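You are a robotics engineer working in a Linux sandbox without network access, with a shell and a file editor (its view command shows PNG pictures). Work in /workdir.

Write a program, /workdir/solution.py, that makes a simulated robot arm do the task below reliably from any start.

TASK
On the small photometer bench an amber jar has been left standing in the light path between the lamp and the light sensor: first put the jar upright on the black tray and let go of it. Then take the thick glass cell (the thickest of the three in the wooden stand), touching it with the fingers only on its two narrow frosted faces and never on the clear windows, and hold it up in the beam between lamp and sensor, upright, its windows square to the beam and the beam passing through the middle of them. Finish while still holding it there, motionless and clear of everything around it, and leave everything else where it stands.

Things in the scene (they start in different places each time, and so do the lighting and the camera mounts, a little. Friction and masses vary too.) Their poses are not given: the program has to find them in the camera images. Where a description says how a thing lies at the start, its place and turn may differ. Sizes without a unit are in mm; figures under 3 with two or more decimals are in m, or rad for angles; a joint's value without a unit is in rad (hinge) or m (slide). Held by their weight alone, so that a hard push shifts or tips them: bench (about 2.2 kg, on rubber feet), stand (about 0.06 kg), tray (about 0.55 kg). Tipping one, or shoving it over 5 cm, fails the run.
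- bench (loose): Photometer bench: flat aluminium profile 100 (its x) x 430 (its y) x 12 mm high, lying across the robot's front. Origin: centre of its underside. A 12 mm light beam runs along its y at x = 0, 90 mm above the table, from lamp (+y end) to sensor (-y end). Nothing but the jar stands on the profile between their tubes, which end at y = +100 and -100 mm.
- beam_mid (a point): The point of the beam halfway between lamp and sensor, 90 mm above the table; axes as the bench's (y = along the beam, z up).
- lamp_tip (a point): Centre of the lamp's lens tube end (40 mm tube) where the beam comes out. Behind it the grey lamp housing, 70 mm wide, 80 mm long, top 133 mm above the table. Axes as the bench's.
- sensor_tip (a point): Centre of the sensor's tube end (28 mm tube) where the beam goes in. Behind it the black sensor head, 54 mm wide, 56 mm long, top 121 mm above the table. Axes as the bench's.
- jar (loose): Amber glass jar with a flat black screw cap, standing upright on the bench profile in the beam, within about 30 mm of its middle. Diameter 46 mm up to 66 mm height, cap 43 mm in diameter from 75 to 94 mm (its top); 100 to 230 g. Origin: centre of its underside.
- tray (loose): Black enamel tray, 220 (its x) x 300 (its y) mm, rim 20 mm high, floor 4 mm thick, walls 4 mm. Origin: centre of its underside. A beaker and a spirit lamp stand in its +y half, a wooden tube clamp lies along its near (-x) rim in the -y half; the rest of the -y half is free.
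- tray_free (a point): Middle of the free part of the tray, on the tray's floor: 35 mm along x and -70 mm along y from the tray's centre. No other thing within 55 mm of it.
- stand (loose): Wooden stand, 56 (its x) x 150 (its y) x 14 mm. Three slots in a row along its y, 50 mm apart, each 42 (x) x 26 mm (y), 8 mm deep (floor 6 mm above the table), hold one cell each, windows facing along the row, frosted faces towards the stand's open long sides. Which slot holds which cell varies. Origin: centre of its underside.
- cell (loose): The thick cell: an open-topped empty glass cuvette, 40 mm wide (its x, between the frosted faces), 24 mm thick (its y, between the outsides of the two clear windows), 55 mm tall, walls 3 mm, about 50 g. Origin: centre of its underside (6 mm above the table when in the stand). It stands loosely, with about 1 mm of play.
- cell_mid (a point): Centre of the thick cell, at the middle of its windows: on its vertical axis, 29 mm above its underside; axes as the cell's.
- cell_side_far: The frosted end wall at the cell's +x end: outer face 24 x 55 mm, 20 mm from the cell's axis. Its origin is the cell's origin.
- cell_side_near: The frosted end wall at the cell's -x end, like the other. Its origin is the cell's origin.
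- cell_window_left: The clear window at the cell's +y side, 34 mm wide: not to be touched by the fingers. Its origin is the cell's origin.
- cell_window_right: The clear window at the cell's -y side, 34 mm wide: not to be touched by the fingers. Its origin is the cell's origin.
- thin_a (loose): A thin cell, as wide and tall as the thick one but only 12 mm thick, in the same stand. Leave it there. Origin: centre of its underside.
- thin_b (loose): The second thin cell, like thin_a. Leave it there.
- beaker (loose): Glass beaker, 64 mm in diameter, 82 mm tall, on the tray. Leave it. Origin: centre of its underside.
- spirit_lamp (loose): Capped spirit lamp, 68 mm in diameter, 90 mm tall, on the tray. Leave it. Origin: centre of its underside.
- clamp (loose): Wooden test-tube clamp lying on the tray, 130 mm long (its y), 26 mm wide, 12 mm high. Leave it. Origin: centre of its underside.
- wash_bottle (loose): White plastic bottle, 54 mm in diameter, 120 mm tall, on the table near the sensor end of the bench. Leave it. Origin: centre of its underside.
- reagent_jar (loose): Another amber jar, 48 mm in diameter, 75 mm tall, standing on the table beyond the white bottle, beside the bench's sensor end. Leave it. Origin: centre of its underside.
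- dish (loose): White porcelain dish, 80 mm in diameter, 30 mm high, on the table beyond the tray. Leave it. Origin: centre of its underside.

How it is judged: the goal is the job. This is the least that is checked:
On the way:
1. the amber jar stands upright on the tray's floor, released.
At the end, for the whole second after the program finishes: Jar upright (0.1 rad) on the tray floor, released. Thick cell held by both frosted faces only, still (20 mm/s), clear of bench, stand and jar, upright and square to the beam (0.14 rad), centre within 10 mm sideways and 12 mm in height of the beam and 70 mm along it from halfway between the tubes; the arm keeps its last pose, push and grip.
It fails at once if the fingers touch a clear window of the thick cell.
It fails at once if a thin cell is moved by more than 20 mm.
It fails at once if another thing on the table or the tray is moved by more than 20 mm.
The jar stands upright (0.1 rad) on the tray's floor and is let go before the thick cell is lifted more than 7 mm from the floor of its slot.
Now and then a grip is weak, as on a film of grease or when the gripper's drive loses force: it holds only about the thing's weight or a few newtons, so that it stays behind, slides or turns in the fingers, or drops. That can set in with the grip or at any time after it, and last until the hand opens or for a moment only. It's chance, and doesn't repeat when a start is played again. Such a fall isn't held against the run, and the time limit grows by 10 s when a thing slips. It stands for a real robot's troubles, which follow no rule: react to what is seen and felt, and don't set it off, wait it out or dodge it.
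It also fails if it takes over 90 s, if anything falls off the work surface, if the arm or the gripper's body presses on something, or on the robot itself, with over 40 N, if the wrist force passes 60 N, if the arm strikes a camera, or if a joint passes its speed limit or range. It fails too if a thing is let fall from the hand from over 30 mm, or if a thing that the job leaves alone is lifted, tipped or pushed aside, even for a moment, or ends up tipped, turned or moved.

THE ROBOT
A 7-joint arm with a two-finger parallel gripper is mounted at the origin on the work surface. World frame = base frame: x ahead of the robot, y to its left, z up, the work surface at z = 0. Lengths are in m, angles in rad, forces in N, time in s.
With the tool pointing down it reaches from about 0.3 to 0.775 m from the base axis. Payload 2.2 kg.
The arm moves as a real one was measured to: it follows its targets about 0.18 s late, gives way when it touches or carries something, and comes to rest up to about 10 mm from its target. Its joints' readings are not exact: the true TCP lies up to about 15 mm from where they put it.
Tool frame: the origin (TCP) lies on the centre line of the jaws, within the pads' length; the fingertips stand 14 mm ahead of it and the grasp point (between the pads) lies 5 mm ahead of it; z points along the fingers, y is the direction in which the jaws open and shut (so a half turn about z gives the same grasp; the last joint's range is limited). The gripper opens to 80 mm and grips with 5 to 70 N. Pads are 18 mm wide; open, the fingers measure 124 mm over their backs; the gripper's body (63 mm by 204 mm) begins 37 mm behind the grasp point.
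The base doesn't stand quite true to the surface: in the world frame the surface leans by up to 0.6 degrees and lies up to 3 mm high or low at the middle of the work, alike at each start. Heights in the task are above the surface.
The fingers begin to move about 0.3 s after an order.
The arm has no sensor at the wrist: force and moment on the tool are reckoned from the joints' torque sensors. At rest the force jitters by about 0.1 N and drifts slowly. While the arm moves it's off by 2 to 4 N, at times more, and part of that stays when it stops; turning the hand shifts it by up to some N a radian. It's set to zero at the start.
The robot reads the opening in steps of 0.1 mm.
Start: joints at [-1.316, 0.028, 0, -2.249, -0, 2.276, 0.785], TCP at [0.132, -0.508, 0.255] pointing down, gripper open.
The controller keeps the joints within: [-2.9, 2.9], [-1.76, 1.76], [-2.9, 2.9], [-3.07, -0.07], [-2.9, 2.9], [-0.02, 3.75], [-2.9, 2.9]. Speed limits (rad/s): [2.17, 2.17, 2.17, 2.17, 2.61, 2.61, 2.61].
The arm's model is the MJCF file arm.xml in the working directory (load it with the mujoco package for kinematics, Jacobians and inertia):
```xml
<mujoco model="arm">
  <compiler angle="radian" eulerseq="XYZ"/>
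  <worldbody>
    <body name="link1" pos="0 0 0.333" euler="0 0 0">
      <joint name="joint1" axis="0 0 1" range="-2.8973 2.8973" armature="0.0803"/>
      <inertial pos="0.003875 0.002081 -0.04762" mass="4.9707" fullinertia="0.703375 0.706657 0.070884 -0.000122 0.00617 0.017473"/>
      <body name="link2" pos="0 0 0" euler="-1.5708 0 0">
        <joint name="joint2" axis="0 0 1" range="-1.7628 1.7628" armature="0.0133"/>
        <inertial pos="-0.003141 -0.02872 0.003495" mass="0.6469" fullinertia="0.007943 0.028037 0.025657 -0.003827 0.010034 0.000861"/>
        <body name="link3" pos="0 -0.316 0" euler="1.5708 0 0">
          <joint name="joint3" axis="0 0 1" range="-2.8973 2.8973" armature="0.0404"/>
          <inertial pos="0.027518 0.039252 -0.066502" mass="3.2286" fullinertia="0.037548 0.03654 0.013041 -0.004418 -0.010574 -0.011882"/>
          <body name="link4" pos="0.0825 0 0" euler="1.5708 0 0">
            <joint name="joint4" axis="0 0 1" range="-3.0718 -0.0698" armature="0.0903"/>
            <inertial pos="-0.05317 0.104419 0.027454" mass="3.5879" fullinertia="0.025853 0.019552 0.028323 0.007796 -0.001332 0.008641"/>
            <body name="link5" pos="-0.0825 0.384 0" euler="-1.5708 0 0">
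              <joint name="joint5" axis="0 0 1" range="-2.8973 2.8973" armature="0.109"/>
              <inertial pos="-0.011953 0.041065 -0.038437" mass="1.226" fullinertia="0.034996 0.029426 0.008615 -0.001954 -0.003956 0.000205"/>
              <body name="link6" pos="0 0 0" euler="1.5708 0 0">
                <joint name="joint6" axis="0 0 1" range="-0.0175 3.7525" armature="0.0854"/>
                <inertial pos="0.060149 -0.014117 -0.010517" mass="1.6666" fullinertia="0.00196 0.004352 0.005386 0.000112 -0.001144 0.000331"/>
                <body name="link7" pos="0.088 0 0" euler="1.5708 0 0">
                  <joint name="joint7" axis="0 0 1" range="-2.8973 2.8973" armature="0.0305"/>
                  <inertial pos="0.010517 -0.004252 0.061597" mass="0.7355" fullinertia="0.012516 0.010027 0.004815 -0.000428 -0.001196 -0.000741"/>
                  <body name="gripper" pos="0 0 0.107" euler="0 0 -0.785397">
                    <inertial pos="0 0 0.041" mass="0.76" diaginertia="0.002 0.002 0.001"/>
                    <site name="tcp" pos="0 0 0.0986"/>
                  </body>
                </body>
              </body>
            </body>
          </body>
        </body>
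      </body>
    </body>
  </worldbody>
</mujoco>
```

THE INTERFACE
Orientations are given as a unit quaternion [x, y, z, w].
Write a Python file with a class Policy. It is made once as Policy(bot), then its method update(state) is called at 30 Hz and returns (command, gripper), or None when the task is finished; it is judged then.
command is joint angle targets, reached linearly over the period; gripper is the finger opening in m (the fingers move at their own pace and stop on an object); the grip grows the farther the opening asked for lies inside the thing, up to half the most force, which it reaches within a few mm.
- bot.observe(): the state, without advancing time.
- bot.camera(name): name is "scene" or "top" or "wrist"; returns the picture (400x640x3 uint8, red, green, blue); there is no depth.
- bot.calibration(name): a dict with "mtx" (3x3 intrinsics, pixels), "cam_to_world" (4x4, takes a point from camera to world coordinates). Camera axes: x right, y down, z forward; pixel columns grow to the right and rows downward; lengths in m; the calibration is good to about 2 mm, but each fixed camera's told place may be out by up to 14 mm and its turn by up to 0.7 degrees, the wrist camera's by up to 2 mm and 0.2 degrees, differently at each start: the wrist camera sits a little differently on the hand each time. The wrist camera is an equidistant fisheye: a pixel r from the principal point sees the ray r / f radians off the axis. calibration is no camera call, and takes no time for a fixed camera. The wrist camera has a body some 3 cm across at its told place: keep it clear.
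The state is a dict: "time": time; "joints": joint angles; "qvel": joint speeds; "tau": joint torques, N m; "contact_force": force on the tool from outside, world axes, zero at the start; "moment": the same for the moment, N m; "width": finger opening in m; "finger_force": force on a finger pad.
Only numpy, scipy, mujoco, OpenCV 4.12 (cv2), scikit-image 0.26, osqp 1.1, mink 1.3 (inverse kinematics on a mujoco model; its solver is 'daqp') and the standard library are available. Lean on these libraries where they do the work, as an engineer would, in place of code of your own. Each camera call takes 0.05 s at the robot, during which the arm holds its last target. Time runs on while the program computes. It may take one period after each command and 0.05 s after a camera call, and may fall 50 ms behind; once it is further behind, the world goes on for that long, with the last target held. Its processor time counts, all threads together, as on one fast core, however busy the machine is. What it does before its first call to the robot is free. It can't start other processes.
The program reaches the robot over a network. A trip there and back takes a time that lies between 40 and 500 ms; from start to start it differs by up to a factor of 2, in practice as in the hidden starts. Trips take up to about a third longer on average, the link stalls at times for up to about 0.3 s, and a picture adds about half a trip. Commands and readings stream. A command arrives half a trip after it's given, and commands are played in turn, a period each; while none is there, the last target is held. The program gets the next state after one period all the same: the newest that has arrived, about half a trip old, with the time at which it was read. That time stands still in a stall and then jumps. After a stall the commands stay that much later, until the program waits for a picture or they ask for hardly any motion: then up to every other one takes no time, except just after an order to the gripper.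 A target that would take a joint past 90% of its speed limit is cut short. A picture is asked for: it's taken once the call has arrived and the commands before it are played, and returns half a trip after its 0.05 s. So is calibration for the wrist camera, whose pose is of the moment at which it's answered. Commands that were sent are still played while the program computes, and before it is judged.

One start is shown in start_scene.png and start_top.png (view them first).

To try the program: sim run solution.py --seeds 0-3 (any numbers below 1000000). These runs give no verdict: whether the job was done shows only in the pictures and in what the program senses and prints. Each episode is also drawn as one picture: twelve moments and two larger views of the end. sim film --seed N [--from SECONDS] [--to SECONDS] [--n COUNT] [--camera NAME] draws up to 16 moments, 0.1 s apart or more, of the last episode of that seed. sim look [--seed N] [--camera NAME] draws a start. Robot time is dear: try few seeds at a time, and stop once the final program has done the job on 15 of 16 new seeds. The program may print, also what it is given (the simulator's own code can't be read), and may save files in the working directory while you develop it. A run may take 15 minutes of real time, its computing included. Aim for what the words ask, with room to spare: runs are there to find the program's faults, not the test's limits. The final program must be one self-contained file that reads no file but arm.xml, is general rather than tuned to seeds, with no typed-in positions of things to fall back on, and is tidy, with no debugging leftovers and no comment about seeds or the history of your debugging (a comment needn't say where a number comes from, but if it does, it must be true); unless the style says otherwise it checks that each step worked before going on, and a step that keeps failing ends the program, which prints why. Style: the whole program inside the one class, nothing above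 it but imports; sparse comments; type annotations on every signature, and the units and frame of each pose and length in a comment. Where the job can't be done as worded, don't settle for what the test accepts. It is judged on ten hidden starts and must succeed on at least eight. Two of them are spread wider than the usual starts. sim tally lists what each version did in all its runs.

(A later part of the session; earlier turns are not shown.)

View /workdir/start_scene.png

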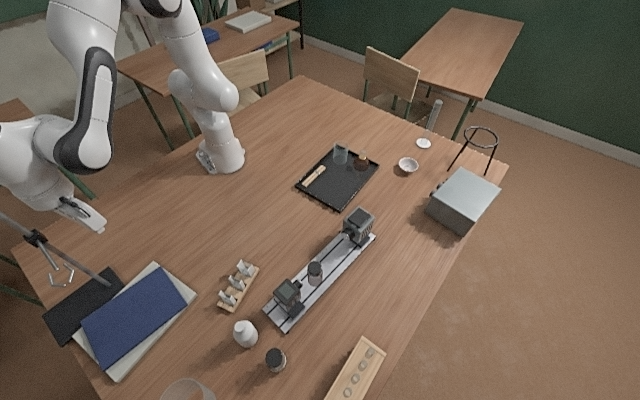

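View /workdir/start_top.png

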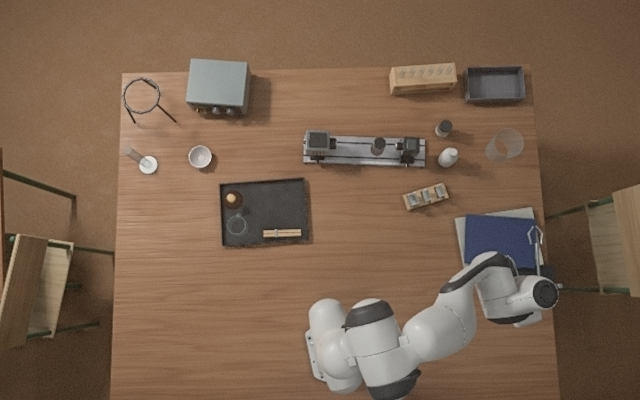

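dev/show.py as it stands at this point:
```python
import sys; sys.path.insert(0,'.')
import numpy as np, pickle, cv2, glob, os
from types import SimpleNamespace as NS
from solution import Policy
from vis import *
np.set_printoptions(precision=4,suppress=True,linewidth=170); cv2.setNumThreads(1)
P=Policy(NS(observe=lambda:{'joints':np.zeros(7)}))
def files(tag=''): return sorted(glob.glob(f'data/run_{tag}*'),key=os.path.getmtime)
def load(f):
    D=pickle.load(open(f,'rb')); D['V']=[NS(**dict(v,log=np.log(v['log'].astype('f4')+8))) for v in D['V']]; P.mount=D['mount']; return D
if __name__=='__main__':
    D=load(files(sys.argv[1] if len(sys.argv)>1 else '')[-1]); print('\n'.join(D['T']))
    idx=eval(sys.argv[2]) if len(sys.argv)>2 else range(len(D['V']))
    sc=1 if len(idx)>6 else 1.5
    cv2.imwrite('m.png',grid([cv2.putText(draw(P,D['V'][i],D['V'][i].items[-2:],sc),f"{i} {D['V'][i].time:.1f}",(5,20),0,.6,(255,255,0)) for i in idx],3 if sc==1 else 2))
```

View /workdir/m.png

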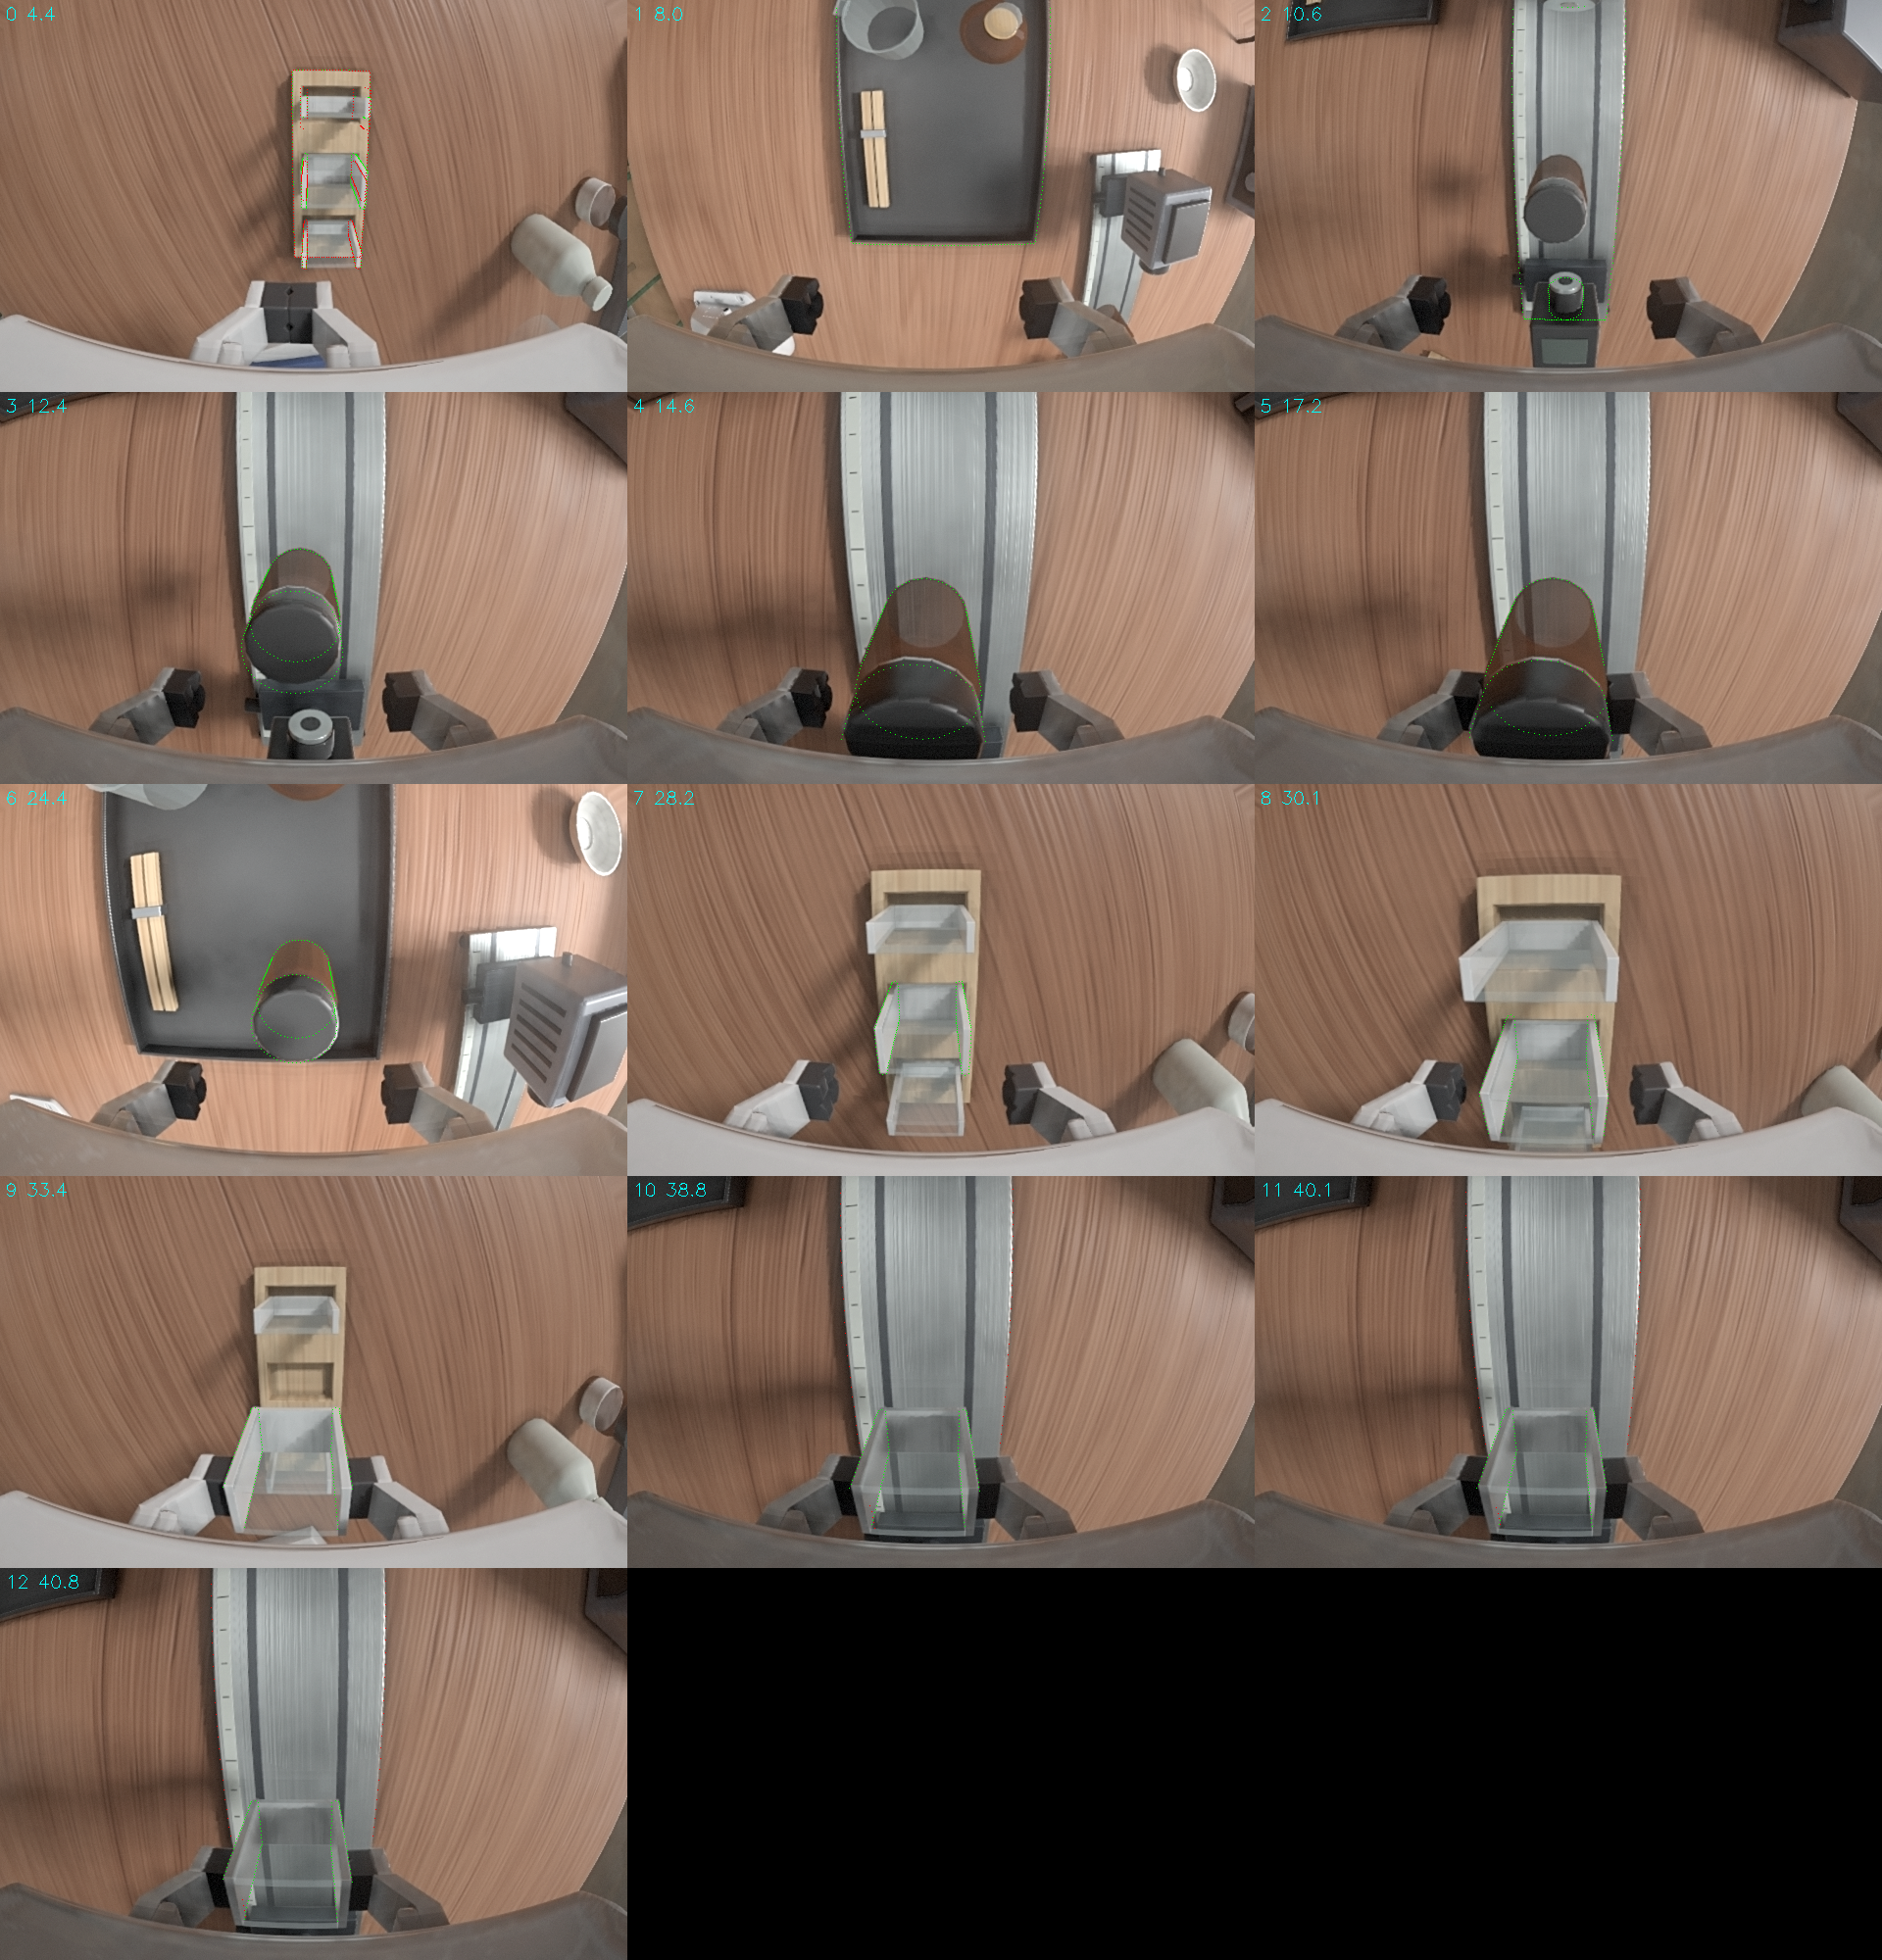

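```bash
cd /workdir; cat > dev/a7.py <<'E'
from show import *
D=load(files()[-1]); V=D['V']; ims=[]
for i in (2,3,4,6):
    v=V[i]; it=v.items[-1:] if i!=2 else [(P.jar.model,V[4].items[-1][1])]
    ims.append(np.vstack([draw(P,v,x,3.5)[500:1330,800:1320] for x in ([],it)]))
cv2.imwrite('m.png',np.hstack(ims))
E
python dev/a7.py
```

View /workdir/m.png

View /workdir/pics/film_6_1.png

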